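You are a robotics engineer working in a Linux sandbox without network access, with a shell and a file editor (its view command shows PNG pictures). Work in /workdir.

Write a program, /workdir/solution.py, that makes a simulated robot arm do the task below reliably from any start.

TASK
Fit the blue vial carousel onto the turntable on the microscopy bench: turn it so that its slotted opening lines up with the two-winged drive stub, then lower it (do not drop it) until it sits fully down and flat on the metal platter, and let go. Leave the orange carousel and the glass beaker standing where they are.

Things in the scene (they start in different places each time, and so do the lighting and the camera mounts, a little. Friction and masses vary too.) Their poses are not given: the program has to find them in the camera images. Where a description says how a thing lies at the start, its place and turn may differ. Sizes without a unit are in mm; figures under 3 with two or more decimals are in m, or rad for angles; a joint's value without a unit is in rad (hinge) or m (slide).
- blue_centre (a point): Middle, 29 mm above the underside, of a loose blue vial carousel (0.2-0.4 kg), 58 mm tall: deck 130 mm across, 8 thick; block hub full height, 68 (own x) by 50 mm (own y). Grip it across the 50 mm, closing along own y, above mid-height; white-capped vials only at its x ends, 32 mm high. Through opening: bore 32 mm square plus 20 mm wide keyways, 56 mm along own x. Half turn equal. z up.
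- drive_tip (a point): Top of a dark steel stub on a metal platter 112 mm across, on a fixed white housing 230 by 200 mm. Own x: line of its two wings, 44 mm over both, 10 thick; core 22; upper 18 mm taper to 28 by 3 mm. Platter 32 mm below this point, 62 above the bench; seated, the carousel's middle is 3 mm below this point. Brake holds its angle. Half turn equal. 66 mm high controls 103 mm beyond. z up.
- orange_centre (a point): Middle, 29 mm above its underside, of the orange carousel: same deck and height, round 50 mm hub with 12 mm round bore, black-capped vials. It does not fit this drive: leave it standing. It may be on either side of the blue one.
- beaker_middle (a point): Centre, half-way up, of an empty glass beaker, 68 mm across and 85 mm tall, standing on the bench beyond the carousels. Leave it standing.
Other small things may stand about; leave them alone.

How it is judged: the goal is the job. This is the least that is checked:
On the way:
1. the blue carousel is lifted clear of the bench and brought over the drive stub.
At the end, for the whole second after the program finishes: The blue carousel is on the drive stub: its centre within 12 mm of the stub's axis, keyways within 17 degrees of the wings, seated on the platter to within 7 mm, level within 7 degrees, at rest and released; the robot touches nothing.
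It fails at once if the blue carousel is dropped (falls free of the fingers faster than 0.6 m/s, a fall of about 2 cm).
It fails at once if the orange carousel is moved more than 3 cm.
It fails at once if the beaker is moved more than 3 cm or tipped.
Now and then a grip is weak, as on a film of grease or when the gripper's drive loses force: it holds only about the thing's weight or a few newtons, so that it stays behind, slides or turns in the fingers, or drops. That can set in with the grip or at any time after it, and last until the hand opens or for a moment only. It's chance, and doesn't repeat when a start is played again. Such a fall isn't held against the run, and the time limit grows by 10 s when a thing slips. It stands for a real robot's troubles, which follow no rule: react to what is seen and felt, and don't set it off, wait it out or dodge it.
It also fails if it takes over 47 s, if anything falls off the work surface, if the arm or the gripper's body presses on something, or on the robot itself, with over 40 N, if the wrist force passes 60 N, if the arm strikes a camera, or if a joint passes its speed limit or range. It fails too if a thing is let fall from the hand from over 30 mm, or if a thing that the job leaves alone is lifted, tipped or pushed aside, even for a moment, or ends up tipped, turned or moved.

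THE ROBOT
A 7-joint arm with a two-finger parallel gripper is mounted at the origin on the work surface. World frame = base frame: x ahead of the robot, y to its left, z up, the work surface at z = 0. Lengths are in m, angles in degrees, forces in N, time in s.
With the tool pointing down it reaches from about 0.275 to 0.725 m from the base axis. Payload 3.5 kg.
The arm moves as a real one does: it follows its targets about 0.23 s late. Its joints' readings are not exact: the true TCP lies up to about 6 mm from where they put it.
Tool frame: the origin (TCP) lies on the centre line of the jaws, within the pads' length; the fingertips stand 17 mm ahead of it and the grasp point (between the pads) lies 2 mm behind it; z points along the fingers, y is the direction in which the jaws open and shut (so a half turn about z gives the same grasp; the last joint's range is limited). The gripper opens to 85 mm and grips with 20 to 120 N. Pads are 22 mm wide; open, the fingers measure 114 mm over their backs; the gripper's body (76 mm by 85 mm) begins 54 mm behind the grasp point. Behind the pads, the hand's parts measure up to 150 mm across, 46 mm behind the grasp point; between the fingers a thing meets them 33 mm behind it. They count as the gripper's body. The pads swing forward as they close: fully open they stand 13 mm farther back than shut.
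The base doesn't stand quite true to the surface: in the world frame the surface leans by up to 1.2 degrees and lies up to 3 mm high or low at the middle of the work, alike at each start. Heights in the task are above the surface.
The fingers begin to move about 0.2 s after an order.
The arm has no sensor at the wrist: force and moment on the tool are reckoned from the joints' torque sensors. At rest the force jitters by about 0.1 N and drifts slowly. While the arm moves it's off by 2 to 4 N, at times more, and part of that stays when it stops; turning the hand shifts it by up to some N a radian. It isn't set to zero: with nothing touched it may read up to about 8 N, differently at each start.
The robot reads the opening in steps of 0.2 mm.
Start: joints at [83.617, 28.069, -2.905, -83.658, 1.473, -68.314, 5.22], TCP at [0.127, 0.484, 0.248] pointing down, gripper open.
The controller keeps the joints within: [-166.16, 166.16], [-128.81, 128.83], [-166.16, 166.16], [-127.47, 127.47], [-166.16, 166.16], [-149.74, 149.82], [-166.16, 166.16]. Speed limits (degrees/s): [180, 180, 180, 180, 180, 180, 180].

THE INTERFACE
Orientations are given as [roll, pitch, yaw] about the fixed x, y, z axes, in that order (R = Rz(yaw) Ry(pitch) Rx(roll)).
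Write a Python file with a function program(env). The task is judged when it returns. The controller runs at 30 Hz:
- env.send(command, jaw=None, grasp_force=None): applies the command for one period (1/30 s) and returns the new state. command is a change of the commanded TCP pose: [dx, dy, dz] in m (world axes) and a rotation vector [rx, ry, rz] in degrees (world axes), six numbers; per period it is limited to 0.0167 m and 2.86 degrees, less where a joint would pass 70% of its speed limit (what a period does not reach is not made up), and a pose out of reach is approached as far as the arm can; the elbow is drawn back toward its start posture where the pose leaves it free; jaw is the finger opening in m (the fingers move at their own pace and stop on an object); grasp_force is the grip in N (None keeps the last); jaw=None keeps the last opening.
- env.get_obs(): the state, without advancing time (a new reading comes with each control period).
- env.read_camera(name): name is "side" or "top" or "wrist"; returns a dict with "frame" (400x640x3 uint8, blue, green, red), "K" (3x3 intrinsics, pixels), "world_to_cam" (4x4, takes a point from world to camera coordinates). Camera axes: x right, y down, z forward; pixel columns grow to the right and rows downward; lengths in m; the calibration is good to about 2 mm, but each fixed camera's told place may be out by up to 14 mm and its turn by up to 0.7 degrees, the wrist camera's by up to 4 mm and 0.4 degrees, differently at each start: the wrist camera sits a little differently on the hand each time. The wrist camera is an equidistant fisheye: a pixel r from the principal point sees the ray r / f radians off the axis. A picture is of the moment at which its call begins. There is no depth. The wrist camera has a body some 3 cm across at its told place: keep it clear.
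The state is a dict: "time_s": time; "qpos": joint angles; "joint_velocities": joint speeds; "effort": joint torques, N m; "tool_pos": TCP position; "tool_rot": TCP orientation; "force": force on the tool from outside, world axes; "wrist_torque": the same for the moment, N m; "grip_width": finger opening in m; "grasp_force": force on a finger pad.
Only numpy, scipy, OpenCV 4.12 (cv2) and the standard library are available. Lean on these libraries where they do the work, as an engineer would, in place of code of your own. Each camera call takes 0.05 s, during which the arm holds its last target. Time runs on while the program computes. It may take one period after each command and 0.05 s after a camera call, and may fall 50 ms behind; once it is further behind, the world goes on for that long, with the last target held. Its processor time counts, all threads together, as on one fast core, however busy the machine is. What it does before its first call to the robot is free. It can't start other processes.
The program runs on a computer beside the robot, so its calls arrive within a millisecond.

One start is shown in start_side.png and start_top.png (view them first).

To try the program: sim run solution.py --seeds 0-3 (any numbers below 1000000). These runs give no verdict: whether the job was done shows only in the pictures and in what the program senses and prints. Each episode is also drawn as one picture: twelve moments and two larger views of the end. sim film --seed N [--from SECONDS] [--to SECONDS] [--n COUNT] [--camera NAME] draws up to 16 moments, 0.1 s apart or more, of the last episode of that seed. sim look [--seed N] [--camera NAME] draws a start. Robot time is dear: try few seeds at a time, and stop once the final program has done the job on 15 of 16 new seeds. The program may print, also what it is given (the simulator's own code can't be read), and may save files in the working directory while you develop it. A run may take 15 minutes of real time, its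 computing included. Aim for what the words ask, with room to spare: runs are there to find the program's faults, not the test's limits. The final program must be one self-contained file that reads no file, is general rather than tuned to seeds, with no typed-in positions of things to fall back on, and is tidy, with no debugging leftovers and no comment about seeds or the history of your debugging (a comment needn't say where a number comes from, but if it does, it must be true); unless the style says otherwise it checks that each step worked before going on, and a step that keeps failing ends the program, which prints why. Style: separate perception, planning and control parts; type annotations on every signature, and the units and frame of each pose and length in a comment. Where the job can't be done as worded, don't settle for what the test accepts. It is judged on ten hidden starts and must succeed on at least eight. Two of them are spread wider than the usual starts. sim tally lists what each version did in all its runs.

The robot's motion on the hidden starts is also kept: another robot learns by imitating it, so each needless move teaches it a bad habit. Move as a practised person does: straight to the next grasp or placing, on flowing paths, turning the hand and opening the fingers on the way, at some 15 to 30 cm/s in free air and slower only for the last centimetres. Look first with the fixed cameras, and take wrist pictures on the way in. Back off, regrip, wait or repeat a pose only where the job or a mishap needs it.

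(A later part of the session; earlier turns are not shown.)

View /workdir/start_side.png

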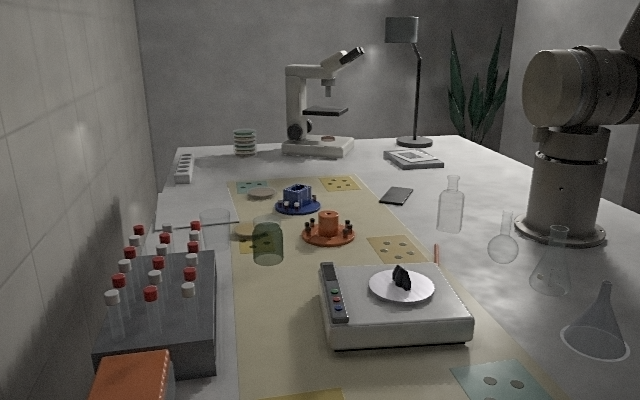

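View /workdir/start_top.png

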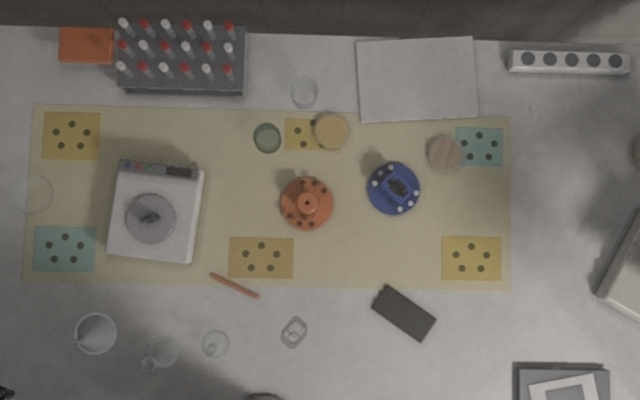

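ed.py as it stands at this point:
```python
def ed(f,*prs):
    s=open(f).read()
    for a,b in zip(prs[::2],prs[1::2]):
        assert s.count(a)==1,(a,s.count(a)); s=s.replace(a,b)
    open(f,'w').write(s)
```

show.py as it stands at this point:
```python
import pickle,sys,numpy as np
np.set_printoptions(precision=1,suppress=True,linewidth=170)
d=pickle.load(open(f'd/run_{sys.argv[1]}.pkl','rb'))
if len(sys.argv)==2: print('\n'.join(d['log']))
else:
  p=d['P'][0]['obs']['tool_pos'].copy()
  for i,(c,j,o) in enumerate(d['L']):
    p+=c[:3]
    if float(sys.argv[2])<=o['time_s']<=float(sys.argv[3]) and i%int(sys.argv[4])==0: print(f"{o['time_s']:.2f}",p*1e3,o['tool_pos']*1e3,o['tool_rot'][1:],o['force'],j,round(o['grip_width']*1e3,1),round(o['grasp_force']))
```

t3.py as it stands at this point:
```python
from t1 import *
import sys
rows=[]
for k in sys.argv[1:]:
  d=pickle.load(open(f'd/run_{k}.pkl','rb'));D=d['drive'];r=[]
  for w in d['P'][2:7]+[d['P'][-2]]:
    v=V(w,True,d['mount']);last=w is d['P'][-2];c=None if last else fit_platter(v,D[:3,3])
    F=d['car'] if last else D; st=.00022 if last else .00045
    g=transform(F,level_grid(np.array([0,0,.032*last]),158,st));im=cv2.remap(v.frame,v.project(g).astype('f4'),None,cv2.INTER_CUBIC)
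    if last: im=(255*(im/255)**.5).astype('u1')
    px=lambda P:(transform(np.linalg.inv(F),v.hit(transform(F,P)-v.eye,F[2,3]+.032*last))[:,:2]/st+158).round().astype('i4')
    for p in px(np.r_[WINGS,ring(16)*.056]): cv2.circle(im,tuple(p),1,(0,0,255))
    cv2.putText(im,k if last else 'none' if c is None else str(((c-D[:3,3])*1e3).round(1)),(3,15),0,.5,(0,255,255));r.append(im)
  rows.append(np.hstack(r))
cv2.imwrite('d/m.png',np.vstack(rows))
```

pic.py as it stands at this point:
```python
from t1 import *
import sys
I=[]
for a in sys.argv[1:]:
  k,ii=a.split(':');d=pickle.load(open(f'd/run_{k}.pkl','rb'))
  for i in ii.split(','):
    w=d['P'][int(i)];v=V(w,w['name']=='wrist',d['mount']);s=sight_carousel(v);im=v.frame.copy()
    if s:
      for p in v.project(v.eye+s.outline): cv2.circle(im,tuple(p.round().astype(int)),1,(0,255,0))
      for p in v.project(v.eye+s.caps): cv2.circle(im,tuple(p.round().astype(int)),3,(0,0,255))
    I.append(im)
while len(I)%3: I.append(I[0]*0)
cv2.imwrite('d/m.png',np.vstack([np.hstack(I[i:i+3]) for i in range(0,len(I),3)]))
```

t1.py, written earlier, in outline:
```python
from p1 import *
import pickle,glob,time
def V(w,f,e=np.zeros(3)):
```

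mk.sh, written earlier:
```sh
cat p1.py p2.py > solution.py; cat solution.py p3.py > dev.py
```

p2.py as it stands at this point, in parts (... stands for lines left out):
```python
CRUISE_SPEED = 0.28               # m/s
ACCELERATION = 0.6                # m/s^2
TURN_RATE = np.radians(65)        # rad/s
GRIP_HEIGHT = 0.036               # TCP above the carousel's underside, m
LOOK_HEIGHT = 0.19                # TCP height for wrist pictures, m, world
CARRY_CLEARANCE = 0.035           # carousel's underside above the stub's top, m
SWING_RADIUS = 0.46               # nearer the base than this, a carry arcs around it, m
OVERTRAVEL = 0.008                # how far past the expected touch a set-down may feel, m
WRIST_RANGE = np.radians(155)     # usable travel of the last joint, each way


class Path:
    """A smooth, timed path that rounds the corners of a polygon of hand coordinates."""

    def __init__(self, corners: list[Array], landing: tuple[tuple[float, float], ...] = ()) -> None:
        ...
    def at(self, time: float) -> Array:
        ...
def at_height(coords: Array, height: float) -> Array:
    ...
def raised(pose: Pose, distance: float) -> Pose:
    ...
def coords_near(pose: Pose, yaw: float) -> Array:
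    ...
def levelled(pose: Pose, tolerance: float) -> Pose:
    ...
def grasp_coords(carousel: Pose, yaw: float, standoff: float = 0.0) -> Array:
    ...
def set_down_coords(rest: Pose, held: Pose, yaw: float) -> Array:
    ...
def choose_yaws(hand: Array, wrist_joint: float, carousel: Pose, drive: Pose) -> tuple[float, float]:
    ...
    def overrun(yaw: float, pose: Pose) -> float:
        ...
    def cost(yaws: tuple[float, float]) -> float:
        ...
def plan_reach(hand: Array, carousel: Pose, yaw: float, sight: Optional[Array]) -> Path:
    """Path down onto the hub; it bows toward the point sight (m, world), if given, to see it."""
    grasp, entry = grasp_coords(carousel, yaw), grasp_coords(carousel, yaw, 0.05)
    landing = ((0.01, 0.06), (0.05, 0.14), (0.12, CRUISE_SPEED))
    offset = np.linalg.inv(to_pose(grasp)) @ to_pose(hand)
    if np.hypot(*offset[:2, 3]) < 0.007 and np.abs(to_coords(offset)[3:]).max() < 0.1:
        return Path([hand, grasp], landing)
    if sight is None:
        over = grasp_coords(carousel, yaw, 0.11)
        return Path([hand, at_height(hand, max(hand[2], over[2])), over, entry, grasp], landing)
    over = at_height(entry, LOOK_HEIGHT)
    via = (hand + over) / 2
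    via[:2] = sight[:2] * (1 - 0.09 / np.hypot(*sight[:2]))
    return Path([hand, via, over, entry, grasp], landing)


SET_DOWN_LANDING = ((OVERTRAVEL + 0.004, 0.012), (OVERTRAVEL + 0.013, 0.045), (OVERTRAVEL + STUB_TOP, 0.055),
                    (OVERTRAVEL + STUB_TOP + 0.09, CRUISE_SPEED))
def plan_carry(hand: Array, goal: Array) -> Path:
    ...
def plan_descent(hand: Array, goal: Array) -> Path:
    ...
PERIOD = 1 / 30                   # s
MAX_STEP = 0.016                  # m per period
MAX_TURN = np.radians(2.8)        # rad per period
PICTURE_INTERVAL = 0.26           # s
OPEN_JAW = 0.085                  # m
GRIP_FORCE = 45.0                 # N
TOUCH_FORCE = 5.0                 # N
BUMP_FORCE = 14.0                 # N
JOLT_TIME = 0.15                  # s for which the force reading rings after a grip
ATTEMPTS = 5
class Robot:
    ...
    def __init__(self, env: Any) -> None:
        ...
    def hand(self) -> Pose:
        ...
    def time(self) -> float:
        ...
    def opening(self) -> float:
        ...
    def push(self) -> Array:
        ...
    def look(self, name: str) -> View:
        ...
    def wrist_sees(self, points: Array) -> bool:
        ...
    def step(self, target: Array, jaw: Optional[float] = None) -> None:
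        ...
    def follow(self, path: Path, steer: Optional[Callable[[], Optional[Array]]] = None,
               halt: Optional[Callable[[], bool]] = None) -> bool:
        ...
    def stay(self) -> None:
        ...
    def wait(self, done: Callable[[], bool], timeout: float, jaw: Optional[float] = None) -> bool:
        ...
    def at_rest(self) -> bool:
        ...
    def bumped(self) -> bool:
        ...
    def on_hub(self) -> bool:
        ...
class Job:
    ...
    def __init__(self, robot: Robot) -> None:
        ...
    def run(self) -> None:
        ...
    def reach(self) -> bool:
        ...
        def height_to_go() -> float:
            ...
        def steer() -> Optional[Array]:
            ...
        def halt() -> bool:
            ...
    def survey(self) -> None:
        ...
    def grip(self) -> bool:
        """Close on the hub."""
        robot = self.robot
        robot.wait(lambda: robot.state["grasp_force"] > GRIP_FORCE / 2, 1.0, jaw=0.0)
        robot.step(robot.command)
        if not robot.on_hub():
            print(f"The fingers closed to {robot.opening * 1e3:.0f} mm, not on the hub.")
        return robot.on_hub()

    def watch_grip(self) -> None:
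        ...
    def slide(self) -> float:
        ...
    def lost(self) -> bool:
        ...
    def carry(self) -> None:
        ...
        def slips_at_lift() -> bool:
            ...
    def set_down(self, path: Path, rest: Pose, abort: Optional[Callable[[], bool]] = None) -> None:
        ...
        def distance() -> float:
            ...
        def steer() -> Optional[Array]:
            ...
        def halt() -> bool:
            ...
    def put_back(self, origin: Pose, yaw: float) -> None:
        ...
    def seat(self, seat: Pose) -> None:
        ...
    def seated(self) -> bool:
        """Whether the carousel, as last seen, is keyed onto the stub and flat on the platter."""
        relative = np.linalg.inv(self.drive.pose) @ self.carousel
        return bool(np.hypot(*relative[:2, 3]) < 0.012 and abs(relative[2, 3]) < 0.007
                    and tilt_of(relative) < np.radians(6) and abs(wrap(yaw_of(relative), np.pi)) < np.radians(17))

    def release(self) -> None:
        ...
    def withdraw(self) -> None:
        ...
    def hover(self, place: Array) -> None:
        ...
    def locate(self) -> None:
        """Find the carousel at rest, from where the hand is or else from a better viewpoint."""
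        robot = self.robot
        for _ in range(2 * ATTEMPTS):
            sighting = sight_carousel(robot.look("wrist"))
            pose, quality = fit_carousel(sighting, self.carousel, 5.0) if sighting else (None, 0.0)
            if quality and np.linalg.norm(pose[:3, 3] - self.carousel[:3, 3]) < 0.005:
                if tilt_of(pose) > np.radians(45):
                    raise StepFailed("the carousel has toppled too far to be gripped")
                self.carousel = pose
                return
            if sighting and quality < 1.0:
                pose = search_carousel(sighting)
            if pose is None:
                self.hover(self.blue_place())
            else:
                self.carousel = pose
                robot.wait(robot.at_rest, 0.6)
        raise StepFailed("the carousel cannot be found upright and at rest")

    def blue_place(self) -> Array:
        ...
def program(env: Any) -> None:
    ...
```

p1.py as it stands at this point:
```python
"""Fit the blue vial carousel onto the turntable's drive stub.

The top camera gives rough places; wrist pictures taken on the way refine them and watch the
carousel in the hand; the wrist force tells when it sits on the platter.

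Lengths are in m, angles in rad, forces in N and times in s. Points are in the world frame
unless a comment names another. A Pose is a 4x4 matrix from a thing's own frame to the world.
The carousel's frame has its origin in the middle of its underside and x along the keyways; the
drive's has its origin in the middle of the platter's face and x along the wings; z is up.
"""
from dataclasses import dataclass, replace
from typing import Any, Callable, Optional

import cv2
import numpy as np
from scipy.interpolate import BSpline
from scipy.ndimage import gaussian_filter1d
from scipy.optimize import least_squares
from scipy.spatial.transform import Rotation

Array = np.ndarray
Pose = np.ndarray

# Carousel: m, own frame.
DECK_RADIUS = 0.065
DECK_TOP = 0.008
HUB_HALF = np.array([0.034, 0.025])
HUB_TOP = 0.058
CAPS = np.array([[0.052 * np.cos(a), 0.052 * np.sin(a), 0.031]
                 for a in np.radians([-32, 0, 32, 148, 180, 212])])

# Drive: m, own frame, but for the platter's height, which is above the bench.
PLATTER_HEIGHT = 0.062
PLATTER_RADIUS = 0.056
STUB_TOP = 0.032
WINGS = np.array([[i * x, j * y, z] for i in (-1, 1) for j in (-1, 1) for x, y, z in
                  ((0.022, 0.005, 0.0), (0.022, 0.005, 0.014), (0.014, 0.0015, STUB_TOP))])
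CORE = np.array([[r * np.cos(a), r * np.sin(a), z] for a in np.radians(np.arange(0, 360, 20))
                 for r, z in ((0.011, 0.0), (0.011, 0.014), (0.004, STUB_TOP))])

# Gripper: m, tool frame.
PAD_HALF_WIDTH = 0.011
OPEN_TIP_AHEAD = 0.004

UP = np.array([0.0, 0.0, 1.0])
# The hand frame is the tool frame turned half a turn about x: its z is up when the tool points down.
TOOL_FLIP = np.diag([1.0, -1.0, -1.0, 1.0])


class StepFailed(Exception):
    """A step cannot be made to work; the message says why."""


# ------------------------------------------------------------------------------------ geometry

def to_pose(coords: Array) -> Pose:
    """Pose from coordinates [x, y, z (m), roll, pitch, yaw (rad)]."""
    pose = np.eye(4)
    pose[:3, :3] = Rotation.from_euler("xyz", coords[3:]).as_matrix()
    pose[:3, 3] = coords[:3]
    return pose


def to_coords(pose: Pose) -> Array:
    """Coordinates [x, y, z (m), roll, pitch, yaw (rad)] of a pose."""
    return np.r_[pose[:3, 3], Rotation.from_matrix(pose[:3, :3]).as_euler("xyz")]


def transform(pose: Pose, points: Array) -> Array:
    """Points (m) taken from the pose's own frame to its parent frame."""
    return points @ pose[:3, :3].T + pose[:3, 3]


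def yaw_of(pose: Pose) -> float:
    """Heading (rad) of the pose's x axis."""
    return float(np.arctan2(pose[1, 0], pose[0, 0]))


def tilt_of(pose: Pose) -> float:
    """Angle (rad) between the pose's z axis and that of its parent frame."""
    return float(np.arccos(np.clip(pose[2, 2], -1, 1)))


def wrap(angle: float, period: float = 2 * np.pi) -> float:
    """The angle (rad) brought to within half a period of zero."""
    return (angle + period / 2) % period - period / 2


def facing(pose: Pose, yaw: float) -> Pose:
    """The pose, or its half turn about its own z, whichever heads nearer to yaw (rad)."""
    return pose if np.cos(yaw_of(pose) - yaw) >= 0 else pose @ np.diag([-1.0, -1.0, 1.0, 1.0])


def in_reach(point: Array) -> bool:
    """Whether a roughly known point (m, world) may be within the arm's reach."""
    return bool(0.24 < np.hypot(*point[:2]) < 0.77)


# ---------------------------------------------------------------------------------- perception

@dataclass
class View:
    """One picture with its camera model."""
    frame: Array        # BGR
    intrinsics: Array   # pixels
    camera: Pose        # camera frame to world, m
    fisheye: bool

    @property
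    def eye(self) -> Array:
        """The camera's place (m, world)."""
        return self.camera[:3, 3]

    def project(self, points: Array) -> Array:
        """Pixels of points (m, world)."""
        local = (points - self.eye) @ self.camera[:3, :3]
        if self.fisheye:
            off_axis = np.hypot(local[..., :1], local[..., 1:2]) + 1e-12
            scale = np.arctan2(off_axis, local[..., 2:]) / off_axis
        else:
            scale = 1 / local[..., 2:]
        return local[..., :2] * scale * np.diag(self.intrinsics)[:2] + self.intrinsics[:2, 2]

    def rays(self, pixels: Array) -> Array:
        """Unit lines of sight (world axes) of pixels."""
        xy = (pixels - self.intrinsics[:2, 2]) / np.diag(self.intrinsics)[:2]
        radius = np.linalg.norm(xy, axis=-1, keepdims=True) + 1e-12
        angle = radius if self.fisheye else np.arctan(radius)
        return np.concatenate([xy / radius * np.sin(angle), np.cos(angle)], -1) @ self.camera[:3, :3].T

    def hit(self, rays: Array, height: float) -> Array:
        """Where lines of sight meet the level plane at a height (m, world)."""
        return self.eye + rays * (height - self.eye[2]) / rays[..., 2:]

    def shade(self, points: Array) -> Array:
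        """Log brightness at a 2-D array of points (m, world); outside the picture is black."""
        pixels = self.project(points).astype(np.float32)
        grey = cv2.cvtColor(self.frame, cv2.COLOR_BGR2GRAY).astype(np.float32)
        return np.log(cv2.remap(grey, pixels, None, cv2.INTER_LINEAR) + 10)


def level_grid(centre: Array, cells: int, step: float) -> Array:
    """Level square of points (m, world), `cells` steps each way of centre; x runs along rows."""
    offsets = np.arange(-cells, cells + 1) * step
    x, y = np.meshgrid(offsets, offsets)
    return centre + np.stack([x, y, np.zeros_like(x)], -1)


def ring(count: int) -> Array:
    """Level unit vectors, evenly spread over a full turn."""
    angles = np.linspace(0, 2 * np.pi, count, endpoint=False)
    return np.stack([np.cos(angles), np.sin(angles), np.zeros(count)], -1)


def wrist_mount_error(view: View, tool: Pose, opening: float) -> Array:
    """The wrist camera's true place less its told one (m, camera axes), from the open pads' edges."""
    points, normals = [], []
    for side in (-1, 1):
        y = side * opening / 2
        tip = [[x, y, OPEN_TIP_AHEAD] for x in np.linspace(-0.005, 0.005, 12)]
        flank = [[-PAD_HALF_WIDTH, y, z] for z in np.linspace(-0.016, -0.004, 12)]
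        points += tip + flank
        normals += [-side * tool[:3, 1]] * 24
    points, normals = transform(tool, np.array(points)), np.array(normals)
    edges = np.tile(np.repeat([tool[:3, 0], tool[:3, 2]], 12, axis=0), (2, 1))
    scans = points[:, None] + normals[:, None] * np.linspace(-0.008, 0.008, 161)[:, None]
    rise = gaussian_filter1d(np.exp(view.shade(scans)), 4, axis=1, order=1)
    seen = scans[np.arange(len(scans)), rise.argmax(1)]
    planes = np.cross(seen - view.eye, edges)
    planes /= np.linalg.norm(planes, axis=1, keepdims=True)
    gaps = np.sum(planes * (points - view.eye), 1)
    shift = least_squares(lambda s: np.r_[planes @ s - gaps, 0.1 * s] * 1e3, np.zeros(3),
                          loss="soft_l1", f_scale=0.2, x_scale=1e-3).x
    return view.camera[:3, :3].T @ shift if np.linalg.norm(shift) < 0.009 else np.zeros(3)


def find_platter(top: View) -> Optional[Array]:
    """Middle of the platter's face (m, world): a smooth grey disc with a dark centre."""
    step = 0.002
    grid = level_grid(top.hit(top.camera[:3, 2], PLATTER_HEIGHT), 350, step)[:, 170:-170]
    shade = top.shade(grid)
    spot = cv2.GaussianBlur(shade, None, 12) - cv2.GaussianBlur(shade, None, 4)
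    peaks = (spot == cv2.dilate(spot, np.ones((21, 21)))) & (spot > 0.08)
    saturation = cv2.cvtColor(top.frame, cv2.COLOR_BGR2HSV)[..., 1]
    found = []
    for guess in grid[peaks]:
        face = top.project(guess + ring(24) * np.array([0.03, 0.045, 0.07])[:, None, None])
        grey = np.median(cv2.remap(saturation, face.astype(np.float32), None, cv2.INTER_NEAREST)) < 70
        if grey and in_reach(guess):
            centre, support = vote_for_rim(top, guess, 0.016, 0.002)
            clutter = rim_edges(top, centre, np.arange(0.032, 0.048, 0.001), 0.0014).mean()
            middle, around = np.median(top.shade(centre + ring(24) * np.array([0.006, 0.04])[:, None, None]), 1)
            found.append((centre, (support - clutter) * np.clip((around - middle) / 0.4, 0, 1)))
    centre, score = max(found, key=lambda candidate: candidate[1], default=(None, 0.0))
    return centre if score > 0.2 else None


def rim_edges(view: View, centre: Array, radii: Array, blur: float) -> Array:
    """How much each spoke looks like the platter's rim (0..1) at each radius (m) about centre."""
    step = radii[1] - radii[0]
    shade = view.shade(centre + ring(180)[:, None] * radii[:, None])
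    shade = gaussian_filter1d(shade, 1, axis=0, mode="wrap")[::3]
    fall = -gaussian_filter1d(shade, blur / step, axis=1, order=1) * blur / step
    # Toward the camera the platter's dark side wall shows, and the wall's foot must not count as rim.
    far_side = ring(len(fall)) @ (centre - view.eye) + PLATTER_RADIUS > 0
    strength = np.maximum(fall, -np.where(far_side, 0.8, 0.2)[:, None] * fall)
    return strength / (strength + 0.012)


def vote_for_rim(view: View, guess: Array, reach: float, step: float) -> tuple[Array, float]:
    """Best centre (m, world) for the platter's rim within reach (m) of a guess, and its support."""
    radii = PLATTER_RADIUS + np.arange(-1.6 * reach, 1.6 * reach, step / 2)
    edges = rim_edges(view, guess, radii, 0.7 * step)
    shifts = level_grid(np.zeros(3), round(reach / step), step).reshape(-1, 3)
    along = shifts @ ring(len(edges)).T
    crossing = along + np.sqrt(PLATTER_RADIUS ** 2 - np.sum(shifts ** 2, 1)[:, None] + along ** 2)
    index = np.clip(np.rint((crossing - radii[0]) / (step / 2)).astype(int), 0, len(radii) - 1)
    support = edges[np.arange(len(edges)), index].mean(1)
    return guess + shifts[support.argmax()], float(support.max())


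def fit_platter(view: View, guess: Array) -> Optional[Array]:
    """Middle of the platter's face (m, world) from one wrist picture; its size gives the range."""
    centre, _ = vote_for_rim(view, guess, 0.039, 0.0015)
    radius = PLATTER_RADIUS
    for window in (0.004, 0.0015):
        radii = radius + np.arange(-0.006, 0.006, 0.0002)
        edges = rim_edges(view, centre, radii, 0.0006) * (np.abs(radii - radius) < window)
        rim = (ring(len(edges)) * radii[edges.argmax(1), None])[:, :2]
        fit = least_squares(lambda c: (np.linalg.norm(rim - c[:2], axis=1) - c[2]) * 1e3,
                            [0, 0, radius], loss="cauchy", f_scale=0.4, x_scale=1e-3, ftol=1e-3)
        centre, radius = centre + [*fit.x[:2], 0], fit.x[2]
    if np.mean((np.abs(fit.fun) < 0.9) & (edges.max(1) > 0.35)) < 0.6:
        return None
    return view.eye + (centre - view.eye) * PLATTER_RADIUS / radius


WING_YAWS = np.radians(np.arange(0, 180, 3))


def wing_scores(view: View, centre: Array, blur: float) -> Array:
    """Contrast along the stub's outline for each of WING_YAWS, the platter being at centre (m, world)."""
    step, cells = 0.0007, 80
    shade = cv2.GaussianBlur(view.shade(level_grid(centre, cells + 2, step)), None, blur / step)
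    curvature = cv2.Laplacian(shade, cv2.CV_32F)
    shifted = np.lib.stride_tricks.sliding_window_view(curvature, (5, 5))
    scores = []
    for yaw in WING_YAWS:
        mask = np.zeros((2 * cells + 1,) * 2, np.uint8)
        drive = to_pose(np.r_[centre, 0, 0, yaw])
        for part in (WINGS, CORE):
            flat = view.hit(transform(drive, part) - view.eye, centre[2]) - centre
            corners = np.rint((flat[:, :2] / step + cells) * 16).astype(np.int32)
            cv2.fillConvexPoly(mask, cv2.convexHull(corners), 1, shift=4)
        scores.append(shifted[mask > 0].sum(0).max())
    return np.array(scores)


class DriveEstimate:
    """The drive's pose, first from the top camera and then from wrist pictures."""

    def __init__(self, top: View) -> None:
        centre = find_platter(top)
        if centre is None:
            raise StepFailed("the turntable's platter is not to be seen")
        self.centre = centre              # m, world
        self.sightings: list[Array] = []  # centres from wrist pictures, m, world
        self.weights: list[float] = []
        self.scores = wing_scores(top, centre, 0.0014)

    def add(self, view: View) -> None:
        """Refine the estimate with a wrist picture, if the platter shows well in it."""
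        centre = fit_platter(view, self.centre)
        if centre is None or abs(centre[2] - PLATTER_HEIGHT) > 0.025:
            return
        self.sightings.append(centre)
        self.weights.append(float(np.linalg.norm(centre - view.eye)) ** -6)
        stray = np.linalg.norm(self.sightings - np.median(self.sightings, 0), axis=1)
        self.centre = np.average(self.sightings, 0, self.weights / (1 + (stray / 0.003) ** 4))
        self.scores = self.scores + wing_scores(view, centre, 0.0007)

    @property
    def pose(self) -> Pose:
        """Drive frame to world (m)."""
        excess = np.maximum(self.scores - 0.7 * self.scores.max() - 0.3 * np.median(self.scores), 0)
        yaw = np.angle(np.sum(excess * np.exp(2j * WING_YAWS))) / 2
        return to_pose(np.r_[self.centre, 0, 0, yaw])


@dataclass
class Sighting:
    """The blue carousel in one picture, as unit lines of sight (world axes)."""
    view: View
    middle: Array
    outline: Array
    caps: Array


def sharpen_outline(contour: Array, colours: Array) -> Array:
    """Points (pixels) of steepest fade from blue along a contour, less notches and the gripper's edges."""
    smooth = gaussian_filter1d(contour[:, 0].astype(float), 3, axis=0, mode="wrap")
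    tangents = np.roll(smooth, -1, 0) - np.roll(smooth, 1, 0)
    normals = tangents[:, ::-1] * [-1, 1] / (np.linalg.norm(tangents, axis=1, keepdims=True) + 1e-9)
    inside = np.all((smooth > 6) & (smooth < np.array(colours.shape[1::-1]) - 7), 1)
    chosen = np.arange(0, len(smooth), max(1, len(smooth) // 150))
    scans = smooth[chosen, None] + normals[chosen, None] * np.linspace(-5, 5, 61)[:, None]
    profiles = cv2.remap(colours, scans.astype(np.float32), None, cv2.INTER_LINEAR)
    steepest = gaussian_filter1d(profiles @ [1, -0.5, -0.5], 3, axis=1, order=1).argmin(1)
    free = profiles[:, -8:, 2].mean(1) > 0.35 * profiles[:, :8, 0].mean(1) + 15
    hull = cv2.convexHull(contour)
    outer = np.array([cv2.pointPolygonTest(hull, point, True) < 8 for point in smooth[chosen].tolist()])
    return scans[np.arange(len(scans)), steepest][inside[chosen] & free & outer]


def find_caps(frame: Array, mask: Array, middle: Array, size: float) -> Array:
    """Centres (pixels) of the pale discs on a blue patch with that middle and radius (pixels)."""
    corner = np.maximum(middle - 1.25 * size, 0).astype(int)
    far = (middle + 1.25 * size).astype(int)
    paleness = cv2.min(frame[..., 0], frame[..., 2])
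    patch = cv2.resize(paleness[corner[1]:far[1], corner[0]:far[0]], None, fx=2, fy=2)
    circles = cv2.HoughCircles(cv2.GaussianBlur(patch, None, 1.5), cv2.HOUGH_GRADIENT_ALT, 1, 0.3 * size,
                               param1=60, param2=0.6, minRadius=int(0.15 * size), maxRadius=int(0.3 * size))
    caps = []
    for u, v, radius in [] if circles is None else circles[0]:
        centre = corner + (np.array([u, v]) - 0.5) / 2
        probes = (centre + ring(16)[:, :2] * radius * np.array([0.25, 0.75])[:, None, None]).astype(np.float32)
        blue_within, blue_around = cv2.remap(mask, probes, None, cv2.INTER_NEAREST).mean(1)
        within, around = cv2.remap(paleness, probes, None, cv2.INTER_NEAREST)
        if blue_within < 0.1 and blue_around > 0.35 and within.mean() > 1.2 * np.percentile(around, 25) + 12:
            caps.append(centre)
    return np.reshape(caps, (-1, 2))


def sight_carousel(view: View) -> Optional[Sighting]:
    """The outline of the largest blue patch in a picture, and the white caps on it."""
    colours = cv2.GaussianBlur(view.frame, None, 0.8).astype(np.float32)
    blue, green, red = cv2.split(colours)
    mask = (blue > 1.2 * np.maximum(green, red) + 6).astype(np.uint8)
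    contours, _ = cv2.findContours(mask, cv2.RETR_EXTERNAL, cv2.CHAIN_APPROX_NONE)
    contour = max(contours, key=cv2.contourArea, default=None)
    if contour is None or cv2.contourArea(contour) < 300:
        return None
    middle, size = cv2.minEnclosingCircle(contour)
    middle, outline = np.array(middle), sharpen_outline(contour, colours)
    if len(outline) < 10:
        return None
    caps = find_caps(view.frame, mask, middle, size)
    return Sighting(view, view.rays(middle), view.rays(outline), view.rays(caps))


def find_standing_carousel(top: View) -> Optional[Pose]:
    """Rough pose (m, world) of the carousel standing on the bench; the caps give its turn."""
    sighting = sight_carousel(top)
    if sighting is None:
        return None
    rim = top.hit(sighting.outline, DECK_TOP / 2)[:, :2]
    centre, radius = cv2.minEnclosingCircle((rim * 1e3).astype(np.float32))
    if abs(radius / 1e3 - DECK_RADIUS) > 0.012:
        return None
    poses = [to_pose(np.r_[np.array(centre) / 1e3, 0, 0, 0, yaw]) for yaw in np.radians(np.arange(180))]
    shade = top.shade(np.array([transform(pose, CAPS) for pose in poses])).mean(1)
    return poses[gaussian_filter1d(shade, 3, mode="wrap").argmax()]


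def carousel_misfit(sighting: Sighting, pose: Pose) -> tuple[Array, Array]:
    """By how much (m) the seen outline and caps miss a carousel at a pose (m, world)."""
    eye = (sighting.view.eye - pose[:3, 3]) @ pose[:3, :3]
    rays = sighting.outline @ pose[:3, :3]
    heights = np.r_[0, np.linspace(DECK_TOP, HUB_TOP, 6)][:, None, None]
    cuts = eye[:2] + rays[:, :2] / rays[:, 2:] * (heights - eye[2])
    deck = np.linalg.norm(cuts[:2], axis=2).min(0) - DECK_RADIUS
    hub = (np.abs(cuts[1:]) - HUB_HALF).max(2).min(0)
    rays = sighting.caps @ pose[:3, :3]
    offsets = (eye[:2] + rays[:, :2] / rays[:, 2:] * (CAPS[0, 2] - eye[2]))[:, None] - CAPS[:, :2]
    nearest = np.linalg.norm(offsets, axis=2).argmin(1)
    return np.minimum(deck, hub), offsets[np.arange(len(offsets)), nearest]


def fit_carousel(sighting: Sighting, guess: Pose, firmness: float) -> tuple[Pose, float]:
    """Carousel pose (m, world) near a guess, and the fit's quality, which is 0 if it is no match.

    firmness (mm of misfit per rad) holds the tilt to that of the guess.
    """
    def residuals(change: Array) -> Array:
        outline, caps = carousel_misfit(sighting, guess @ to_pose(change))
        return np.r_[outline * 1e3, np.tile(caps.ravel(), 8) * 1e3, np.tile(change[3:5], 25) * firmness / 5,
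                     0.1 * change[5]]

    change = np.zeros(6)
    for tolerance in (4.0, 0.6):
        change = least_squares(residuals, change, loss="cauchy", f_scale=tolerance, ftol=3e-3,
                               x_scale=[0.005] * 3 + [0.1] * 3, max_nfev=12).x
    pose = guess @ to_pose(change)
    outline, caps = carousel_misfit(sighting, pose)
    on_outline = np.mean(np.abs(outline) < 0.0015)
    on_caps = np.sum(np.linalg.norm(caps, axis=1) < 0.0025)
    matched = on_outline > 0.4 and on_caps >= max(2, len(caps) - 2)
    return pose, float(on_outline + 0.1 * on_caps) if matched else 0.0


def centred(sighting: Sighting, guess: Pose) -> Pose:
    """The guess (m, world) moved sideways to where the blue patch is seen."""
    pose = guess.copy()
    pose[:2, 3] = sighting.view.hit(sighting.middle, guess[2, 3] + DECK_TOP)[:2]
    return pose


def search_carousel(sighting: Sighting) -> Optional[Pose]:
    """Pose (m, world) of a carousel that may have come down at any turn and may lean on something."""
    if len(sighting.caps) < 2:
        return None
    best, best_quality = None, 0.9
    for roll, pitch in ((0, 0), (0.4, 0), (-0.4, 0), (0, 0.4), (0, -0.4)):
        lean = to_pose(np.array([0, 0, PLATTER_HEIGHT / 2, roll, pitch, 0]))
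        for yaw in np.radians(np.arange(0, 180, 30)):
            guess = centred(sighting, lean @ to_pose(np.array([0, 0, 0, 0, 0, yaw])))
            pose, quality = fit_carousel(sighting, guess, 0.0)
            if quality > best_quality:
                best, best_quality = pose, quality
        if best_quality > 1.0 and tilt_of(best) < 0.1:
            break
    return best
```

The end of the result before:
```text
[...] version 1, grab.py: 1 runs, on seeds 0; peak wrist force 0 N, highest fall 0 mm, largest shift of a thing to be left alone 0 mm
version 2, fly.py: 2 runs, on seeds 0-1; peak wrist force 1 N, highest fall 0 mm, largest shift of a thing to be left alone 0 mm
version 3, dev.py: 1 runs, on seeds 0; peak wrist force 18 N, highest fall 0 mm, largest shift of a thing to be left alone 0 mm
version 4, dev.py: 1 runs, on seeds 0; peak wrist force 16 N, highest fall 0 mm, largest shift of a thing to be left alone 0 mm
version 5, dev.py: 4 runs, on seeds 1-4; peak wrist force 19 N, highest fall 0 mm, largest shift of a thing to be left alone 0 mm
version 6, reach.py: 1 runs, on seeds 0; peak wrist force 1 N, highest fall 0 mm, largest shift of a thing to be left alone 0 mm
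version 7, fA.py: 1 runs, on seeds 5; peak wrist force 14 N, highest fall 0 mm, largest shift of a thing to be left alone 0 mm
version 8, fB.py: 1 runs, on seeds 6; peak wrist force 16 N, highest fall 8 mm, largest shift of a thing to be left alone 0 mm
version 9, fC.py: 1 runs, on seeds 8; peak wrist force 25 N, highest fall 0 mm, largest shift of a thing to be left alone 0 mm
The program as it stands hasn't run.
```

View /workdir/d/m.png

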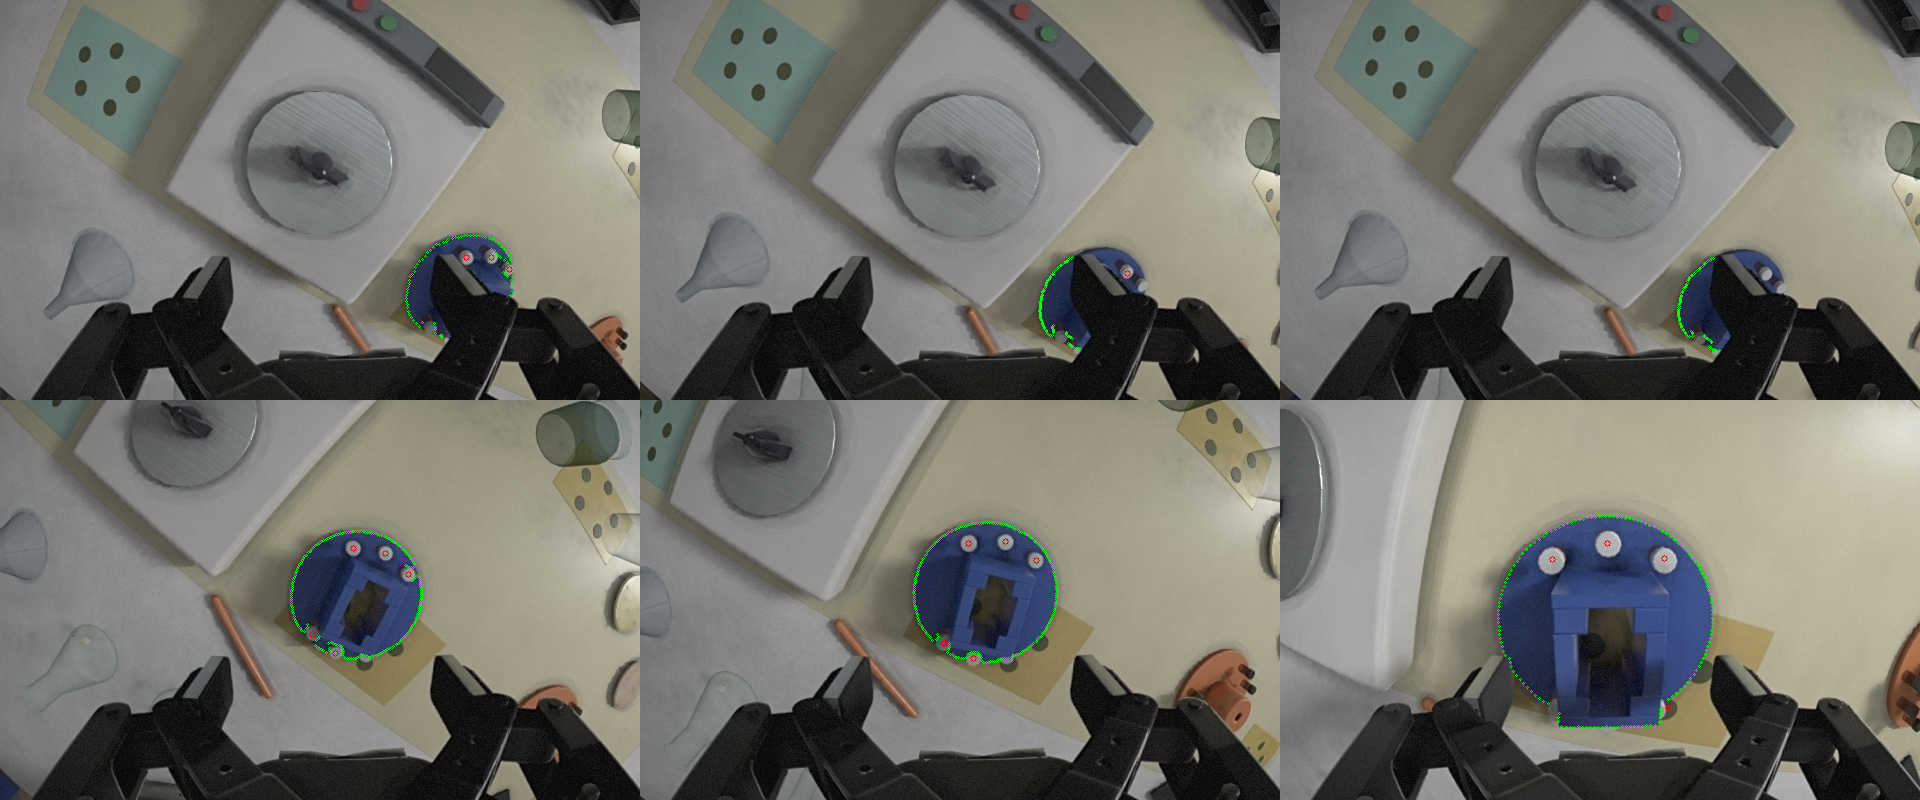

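```bash
cd /workdir; python3 - <<'E'
from ed import ed
ed('p2.py','''        robot.wait(lambda: robot.state["grasp_force"] > GRIP_FORCE / 2, 1.0, jaw=0.0)
        robot.step(robot.command)
        if not robot.on_hub():
            print(f"The fingers closed to {robot.opening * 1e3:.0f} mm, not on the hub.")
        return robot.on_hub()''','''        firm = robot.wait(lambda: robot.squeezes[-1] > GRIP_FORCE / 2, 1.0, jaw=0.0)
        robot.step(robot.command)
        if firm and robot.on_hub():
            return True
        print(f"No firm grip on the hub: {robot.squeezes[-1]:.0f} N at {robot.opening * 1e3:.0f} mm.")
        return False''')
E
sh mk.sh
cat dev.py > fD.py; cat >> fD.py <<'E'
_c=Job.carry
def c(s):
    if hasattr(s,'f'): return _c(s)
    s.f=1;r=s.robot;s.held=raised(np.eye(4),-GRIP_HEIGHT);g=r.command.copy()
    P=to_pose(np.r_[s.drive.centre[:2]+[0,-.130],.041,.58,0,0])@to_pose(np.r_[0,0,0,0,0,g[5]])
    g=coords_near(raised(P,GRIP_HEIGHT),g[5]);u=coords_near(raised(P,.11),g[5])
    r.follow(Path([r.command,at_height(r.command,.2)]));r.follow(Path([r.command,at_height(g,.2)]));r.follow(Path([r.command,g],((.01,.02),(.05,.2))),halt=lambda:r.push[2]>6)
    r.stay();r.wait(lambda:False,.4);r.wait(lambda:False,1,jaw=.085)
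    r.follow(Path([r.command,u,np.r_[g[0],g[1]+.08,.18,0,0,g[5]+.4]]));s.carousel=r.hand@s.held
Job.carry=c
E
cat dev.py > fE.py; cat >> fE.py <<'E'
_c=Job.carry;_s=Robot.step;Q=[.3,.7];W=[1e9]
def c(s):
    W[0]=s.robot.time+Q.pop(0) if Q else 1e9
    _c(s);W[0]=1e9
def st(r,*a):
    _s(r,*a)
    if r.time>W[0]: r.squeezes[-1]=8
Job.carry=c;Robot.step=st
E
sim run fD.py --seeds 4; sim run fE.py --seeds 9;python3 show.py 68276 | sed -n 10,32p
```

```text
seed 4: ran (20.74 s, 1.09 s of it while the program computed)
  peaks (forces smoothed over 0.04 s; joint_speed as a share of its limit): {'wrist_N': 13.95, 'joint_speed': 0.31}
  printed:
    The blue carousel is seated on the turntable.
    id 68281  reach@0.0 dddcccc grip@3.7  carry@4.2  release@10.6  locate@10.6 X hover@10.6 X hover@12.2 XX hover@13.1 X hover@13.3 c reach@13.5 XXXcc grip@15.0  carry@15.5 ccccccccc seat@18.2  release@18.2  withdraw@18.6  locate@19.3 c withdraw@19.3 
    drive [560.  230.   64.5   0.    0.   88.4] rel [ 0.  -3.1  1.5 -1.  -1.2  0.9]
seed 4 drawn, picture: /workdir/pics/film_14_4.png
1 run
seed 9: ran (19.16 s, 0.07 s of it while the program computed)
  peaks (forces smoothed over 0.04 s; joint_speed as a share of its limit): {'wrist_N': 25.21, 'joint_speed': 0.32}
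  printed:
    The grip is weak or the carousel met something: putting it back.
    The grip is weak or the carousel met something: putting it back.
    The blue carousel is seated on the turntable.
    id 66999  reach@0.0 dddddccc grip@4.4  carry@4.9 ccc put_back@5.4 cccc release@7.0  locate@7.3 c reach@7.3  grip@7.4  carry@7.9 cccc put_back@8.8 ccccccc release@11.1  locate@11.5 c reach@11.5  grip@11.6  carry@12.1 ccccccccccccc seat@16.6  release@16.6  withdraw@17.0  locate@17.8 c withdraw@17.8 
    drive [556.  201.6  71.3   0.    0.  -77.1] rel [ 0.3  1.8 -5.   1.2 -0.1 -0.2]
seed 9 drawn, picture: /workdir/pics/film_15_9.png
1 run
4.21 carry
4.21 #9 C [433.4 -66.7  -0.7  -1.3  -0.8  66.7] q1.30 caps4 hand [ -0.7  -0.2 -37.1  -1.1  -0.8   0. ]
4.49 #10 C [431.1 -66.1   0.1  -0.6  -1.   67.2] q1.30 caps3 hand [ -0.7  -0.3 -37.   -0.7  -1.    0.6]
4.78 #11 C [431.2 -64.7  35.1  -0.4  -0.8  67.5] q1.27 caps3 hand [ -0.7  -0.3 -37.4  -0.6  -0.8   0.8]
5.06 #12 C [440.5 -46.6 100.4  -0.3  -0.2  68.2] q1.37 caps4 hand [ -0.8  -0.5 -37.2  -0.4  -0.1   0.4]
5.34 #13 C [467.2  10.9 130.   -0.9  -0.5  72.4] q1.28 caps3 hand [ -0.8  -0.4 -37.1  -0.7  -0.5   0.4]
5.62 #14 C [497.8  81.9 131.9  -1.7  -0.5  76.9] q1.30 caps3 hand [ -0.8  -0.2 -37.4  -1.6  -0.5  -0.3]
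5.91 #15 C [529.4 153.9 131.8  -0.9  -0.6  82.8] q1.30 caps3 hand [ -0.9  -0.2 -37.2  -0.9  -0.7   0.1]
6.19 #16 C [552.8 208.5 124.1   0.1  -1.   87.5] q1.29 caps4 hand [ -0.8  -0.5 -37.1   0.2  -1.    0.7]
6.47 #17 C [559.9 226.  103.3  -0.4  -0.7  88. ] q1.30 caps3 hand [ -0.9  -0.4 -37.4  -0.4  -0.8   0.2]
7.56 seat
7.59 #18 C [561.8 229.7  66.4  -1.   -0.9  88. ] q1.30 caps3 hand [ -0.8  -0.3 -37.2  -0.8  -0.9   0. ]
7.59 release
7.94 withdraw
8.71 locate
8.71 #19 C [562.4 230.   66.   -0.7  -1.2  88. ] q1.25 caps3 hand [  -1.    -0.4 -106.5   -0.5   -1.1   -0. ]
8.71 withdraw
```

```bash
cd /workdir; python3 show.py 66999 | head -8; python3 show.py 68281 | sed -n 10,36p; python3 t3.py 66999; cp d/m.png d/m0.png; python3 pic.py 68281:9,11,13,18,20,22; python3 -c "
import cv2,numpy as np
a=cv2.imread('d/m0.png');b=cv2.imread('d/m.png');cv2.imwrite('d/m.png',np.vstack([a,b[:,:a.shape[1]]]))"
```

View /workdir/d/m.png

```text
0.00 reach
1.41 #2 D [552.8 207.9  67.6]
1.69 #3 D [553.3 207.6  70.7]
2.51 #4 D [556.  202.4  74.3]
2.79 #5 D [556.4 200.3  70. ]
3.08 #6 D [555.5 200.6  65.6]
3.36 #7 C [ 470.8 -282.2   -4.8   -0.2    1.   150.7] q0.74 caps2 hand [  25.5  -94.8 -192.9   -0.3    0.9  171.1]
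3.64 #8 C [ 470.7 -281.3   -3.9   -0.3    1.1  149.9] q1.28 caps4 hand [   5.2  -26.2 -160.    -0.5    0.8  177.9]
4.20 carry
10.60 release
10.63 locate
10.63 #9 C [570.  201.1 168.4  14.5 -38.3  63.1] q0.00 caps2 hand [ 51.1  -4.9  -9.6  11.3 -35.6 -18.9]
10.63 hover
12.24 #11 C [564.8 204.9 313.3 -18.9  11.2  27.3] q0.00 caps1 hand [124.7   2.6 103.1 -18.9  11.3 -58.6]
12.24 hover
12.57 #13 C [575.6 155.3 206.7  25.5  52.6  16.7] q0.00 caps2 hand [ 79.8 -12.2  -3.6  25.5  52.7 -69.3]
13.12 #14 C [557.5  78.9  31.4   5.9 -25.8  67. ] q0.00 caps1 hand [   4.7    0.7 -178.9    6.   -25.7  -19. ]
13.12 hover
13.29 #16 C [557.5  79.   31.4   5.5 -26.1  67.6] q0.00 caps1 hand [   4.8    0.7 -178.9    5.6  -26.1  -18.4]
13.29 hover
13.46 #18 C [557.4  79.   31.6   5.7 -26.3  67.3] q1.01 caps2 hand [   5.1    0.7 -178.7    5.8  -26.3  -18.7]
13.46 reach
13.46 #19 C [557.4  78.9  31.2   5.4 -25.7  67.7] q0.00 caps1 hand [   5.     0.7 -179.1    5.5  -25.7  -18.3]
13.72 #20 C [557.7  78.9  31.4   7.6 -25.3  64.5] q0.00 caps2 hand [   1.2   -0.2 -177.8    7.2  -24.4  -20.9]
14.01 #21 C [557.4  78.4  30.4   5.6 -25.   66.8] q0.00 caps1 hand [  -3.5   -5.1 -163.3    1.3  -15.7  -11.3]
14.29 #22 C [557.7  78.2  31.9   6.  -25.9  65.6] q1.10 caps3 hand [   1.2    1.  -133.6   -0.2   -3.6   -3.5]
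14.57 #23 C [557.6  78.1  31.7   5.7 -26.2  66.8] q1.17 caps3 hand [  1.    3.4 -88.4   0.3  -0.3  -0. ]
14.99 grip
15.49 carry
15.49 #24 C [558.5  77.8  31.9   6.1 -25.2  66. ] q1.26 caps3 hand [ -1.    0.3 -36.6   0.2   1.   -0.7]
15.78 #25 C [557.   78.1  32.4   5.4 -24.2  65.8] q1.27 caps3 hand [ -1.1   0.5 -36.7  -0.7   1.9  -0.9]
16.06 #26 C [556.5  79.8  67.9   6.  -25.5  66.6] q1.28 caps4 hand [ -1.    0.4 -36.9   0.    0.3  -0.3]
16.34 #27 C [558.3 103.1 121.5   5.4 -20.9  70.9] q1.26 caps3 hand [ -1.    0.2 -37.    0.9   0.1   0. ]
16.62 #28 C [557.8 168.8 131.9   2.7 -10.8  80.1] q1.30 caps3 hand [ -1.    0.3 -37.    0.4  -0.5  -0. ]
16.91 #29 C [559.2 219.9 123.3   0.8  -1.7  87. ] q1.30 caps3 hand [ -1.1   0.4 -37.    0.4   0.8   0.1]
```

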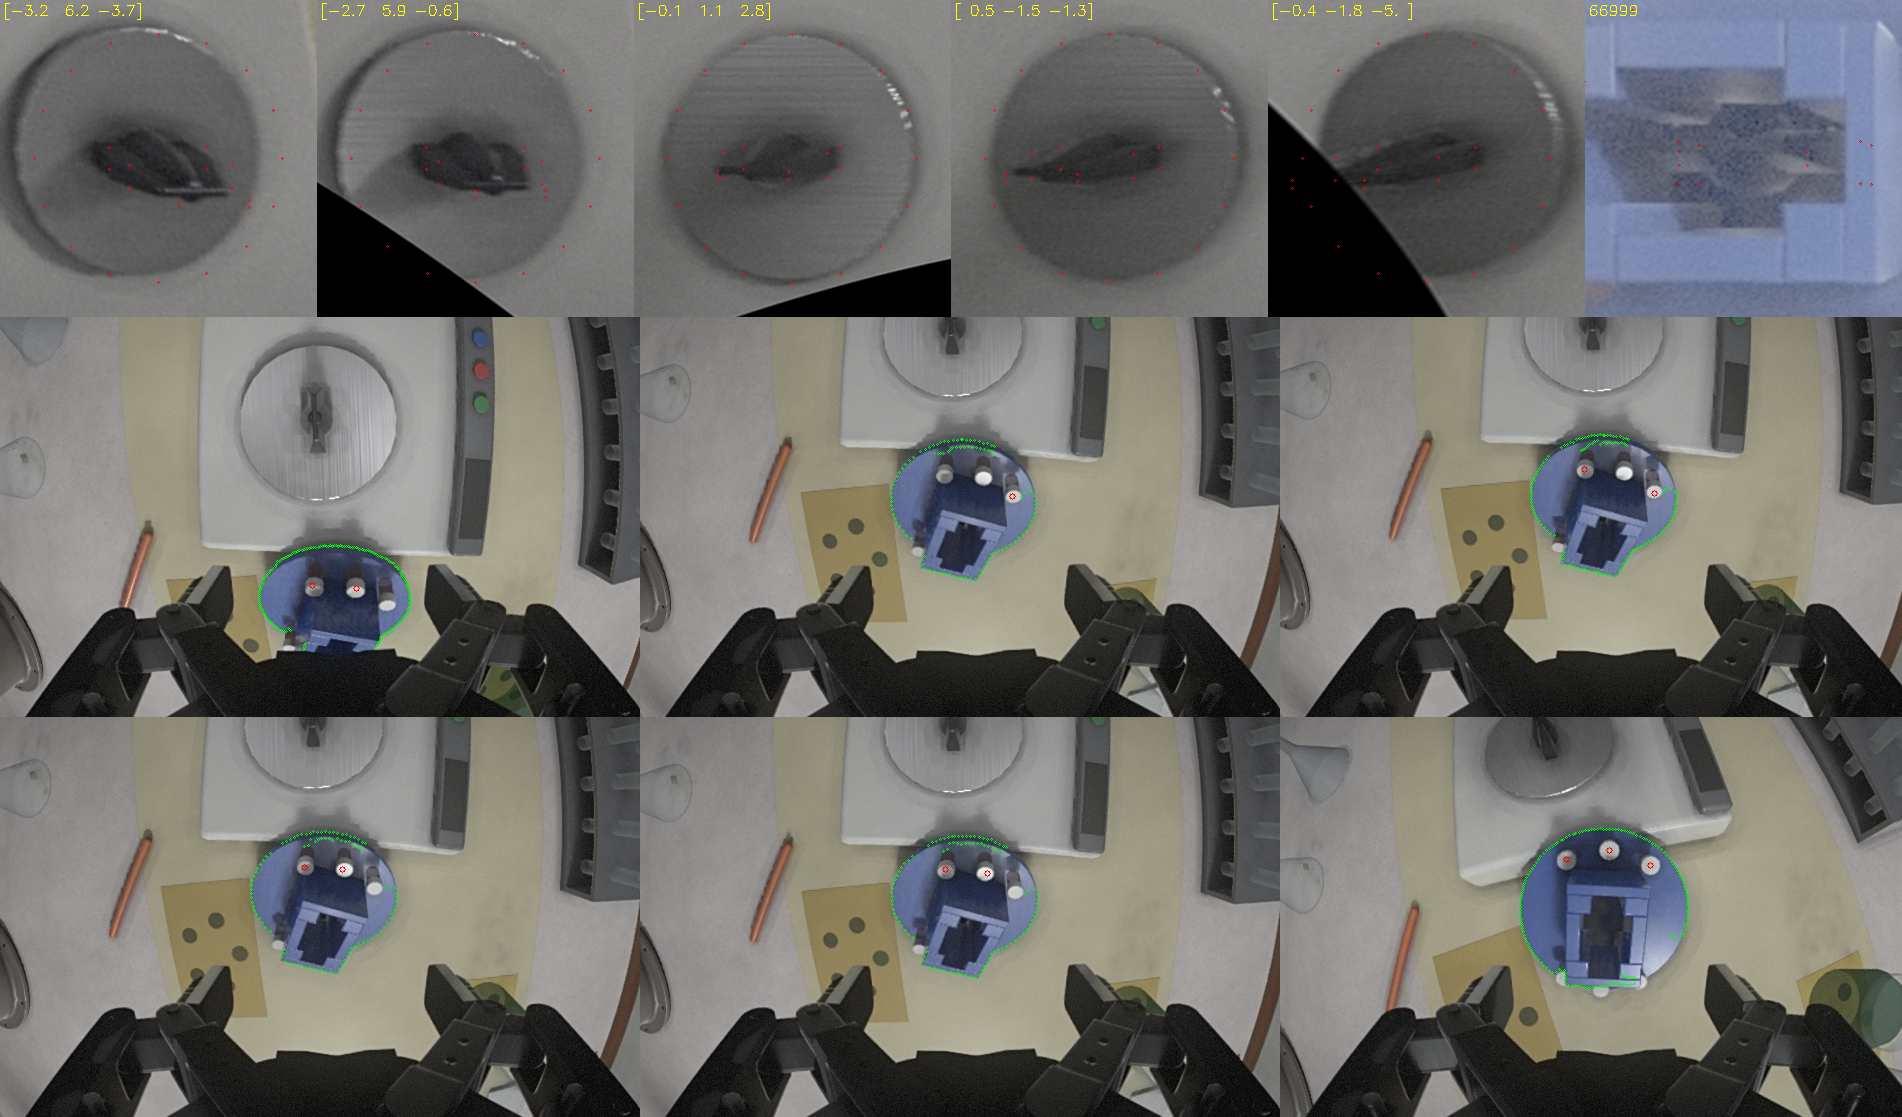

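```bash
cd /workdir; python3 - <<'E'
from ed import ed
ed('p1.py','''        self.weights: list[float] = []
''','''        self.weights: list[Array] = []    # their 3x3 inverse uncertainties, 1/m
''','''        self.sightings.append(centre)
        self.weights.append(float(np.linalg.norm(centre - view.eye)) ** -6)
        stray = np.linalg.norm(self.sightings - np.median(self.sightings, 0), axis=1)
        self.centre = np.average(self.sightings, 0, self.weights / (1 + (stray / 0.003) ** 4))
        self.scores = self.scores + wing_scores(view, centre, 0.0007)
''','''        # A sighting tells the bearing much better than the range.
        sight = centre - view.eye
        along = np.outer(sight, sight) / (sight @ sight)
        self.sightings.append(centre)
        self.weights.append((np.eye(3) - 0.8 * along) / (0.01 * sight @ sight))
        self.centre = least_squares(self.misfit, centre, loss="soft_l1", f_scale=2.0, x_scale=1e-3, ftol=1e-4).x
        self.scores = self.scores + wing_scores(view, centre, 0.0007)

    def misfit(self, centre: Array) -> Array:
        """Weighted distances of a centre (m, world) from the sightings and from the platter's height."""
        return np.r_[np.einsum("nij,nj->ni", self.weights, centre - self.sightings).ravel(),
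                     (centre[2] - PLATTER_HEIGHT) / 0.005]
''',
'''-> tuple[Array, Array]:
    """By how much (m) the seen outline and caps miss a carousel at a pose (m, world)."""''','''-> tuple[Array, Array, Array]:
    """For a carousel pose (m, world): the outline's gaps (m) to deck and hub, and the caps' offsets (m)."""''',
"return np.minimum(deck, hub), offsets","return deck, hub, offsets",
'''        outline, caps = carousel_misfit(sighting, guess @ to_pose(change))
        return np.r_[outline * 1e3, np.tile(caps.ravel(), 8) * 1e3, np.tile(change[3:5], 25) * firmness / 5,
                     0.1 * change[5]]''','''        deck, hub, caps = carousel_misfit(sighting, guess @ to_pose(change))
        return np.r_[np.minimum(deck, hub) * 1e3, np.tile(caps.ravel(), 8) * 1e3,
                     firmness * change[3:5], 0.1 * change[5]]''',
'''    outline, caps = carousel_misfit(sighting, pose)
    on_outline = np.mean(np.abs(outline) < 0.0015)
''','''    deck, hub, caps = carousel_misfit(sighting, pose)
    on_outline = np.mean(np.abs(np.minimum(deck, hub)) < 0.0015)
    hub_shows = np.sum((np.abs(hub) < 0.001) & (deck > 0.003)) >= 15
''',"on_caps >= max(2,","on_caps + hub_shows >= max(2,","0.1 * on_caps)","0.1 * (on_caps + hub_shows))","len(sighting.caps) < 2","len(sighting.caps) == 0","blue_around > 0.35","blue_around > 0.25")
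ed('p2.py',"(1 - 0.09 / np","(1 - 0.03 / np",'''        for _ in range(2 * ATTEMPTS):
            sighting''','''        for offset in np.tile(0.025 * ring(3)[:, :2], (3, 1)):
            sighting''',"self.hover(self.blue_place())","self.hover(self.blue_place() + offset)",
"OVERTRAVEL = 0.008 ","OVERTRAVEL = 0.010 ","abs(relative[2, 3]) < 0.007","-OVERTRAVEL < relative[2, 3] < 0.007")
E
sh mk.sh; cat > t5.py <<'E'
from t1 import *
for f in sorted(glob.glob('d/run_*')):
  d=pickle.load(open(f,'rb'));D=DriveEstimate(V(d['P'][1],False));n=sum(' D ' in l for l in d['log']);t=time.process_time()
  for w in d['P'][2:2+n]: D.add(V(w,True,d['mount']))
  print(f,C(D.pose),'old',C(d['drive'])[:3],'seatz',C(d['car'])[2],np.linalg.norm(D.misfit(D.centre)[:-1].reshape(-1,3),axis=1).round(1),round((time.process_time()-t)/n,3))
d=pickle.load(open('d/run_68281.pkl','rb'))
for w in d['P'][9:23]:
  s=sight_carousel(V(w,True,d['mount']));p=search_carousel(s);print(len(s.caps),None if p is None else (C(p),fit_carousel(s,p,5)[1]))
E
OPENBLAS_NUM_THREADS=1 python3 t5.py
```

```text
d/run_32252.pkl [491.2 201.9  62.2   0.    0.   75. ] old [491.  202.1  62.3] seatz 64.6 [0.8 0.4 0.6 0.3] 0.02
d/run_3425.pkl [550.  259.3  64.5   0.    0.   68.1] old [556.7 263.5  64.4] seatz 65.8 [0.8 0.5 0.5 1.4] 0.026
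d/run_4079.pkl [492.9 265.5  62.7   0.    0.  -86.6] old [492.7 265.6  63.4] seatz 65.4 [0.3 0.1 0.3] 0.026
d/run_44383.pkl [535.1 205.3  63.    0.    0.  -85.1] old [535.  205.2  63. ] seatz 65.3 [0.5 0.8 0.1 0.2] 0.021
d/run_55616.pkl [506.9 206.5  63.6   0.    0.   88.6] old [506.3 206.8  65.6] seatz 65.2 [0.9 0.6 0.6 0.8] 0.019
d/run_66999.pkl [556.3 205.6  64.2   0.    0.  -76.4] old [556.  201.6  71.3] seatz 66.2 [1.  1.4 1.4] 0.019
d/run_68276.pkl [560.4 229.6  63.9   0.    0.   88.3] old [560.1 229.8  64.1] seatz 66.0 [0.4 0.4 0.1 0.2] 0.024
d/run_68281.pkl [560.5 229.7  63.8   0.    0.   88.4] old [560.  230.   64.5] seatz 66.0 [0.2 0.4 0. ] 0.026
d/run_71883.pkl [526.8 206.4  63.6   0.    0.  -81.2] old [527.6 206.   62.9] seatz 65.5 [0.5 0.2 0.9 0.9 0.3 0.6 0.8] 0.024
d/run_71912.pkl [512.1 275.9  65.1   0.    0.  -69. ] old [511.7 276.   65.8] seatz 66.2 [0.7 1.  0.3 0.4] 0.026
2 None
3 None
2 (array([557.6,  78.9,  31.6,   6. , -26.3,  66.4]), 1.0821782178217823)
1 None
3 (array([557.7,  79.1,  31.9,   7.6, -25.7,  64.2]), 1.1225806451612903)
2 (array([557.5,  78.9,  31.4,   6.5, -25.2,  66.1]), 1.1095238095238096)
2 (array([557.5,  79. ,  31.6,   6.4, -25.2,  66.4]), 1.1360655737704919)
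3 (array([557.6,  79.1,  31.8,   6.6, -26.5,  65.8]), 1.224)
2 (array([557.3,  77.9,  30.4,   6.5, -23.2,  66. ]), 1.0234042553191491)
2 (array([557.4,  79. ,  31.6,   5.7, -26.3,  67.3]), 1.11)
2 (array([557.7,  79. ,  31.8,   7.7, -26.3,  64.2]), 1.0041237113402062)
2 (array([557.7,  78.9,  31.4,   7.6, -25.3,  64.5]), 1.001980198019802)
2 (array([557.2,  78.2,  30.6,   5.2, -24.9,  66.2]), 0.9808219178082191)
4 (array([557.7,  78.5,  31.2,   6.3, -26.1,  66.5]), 1.1972972972972973)
```

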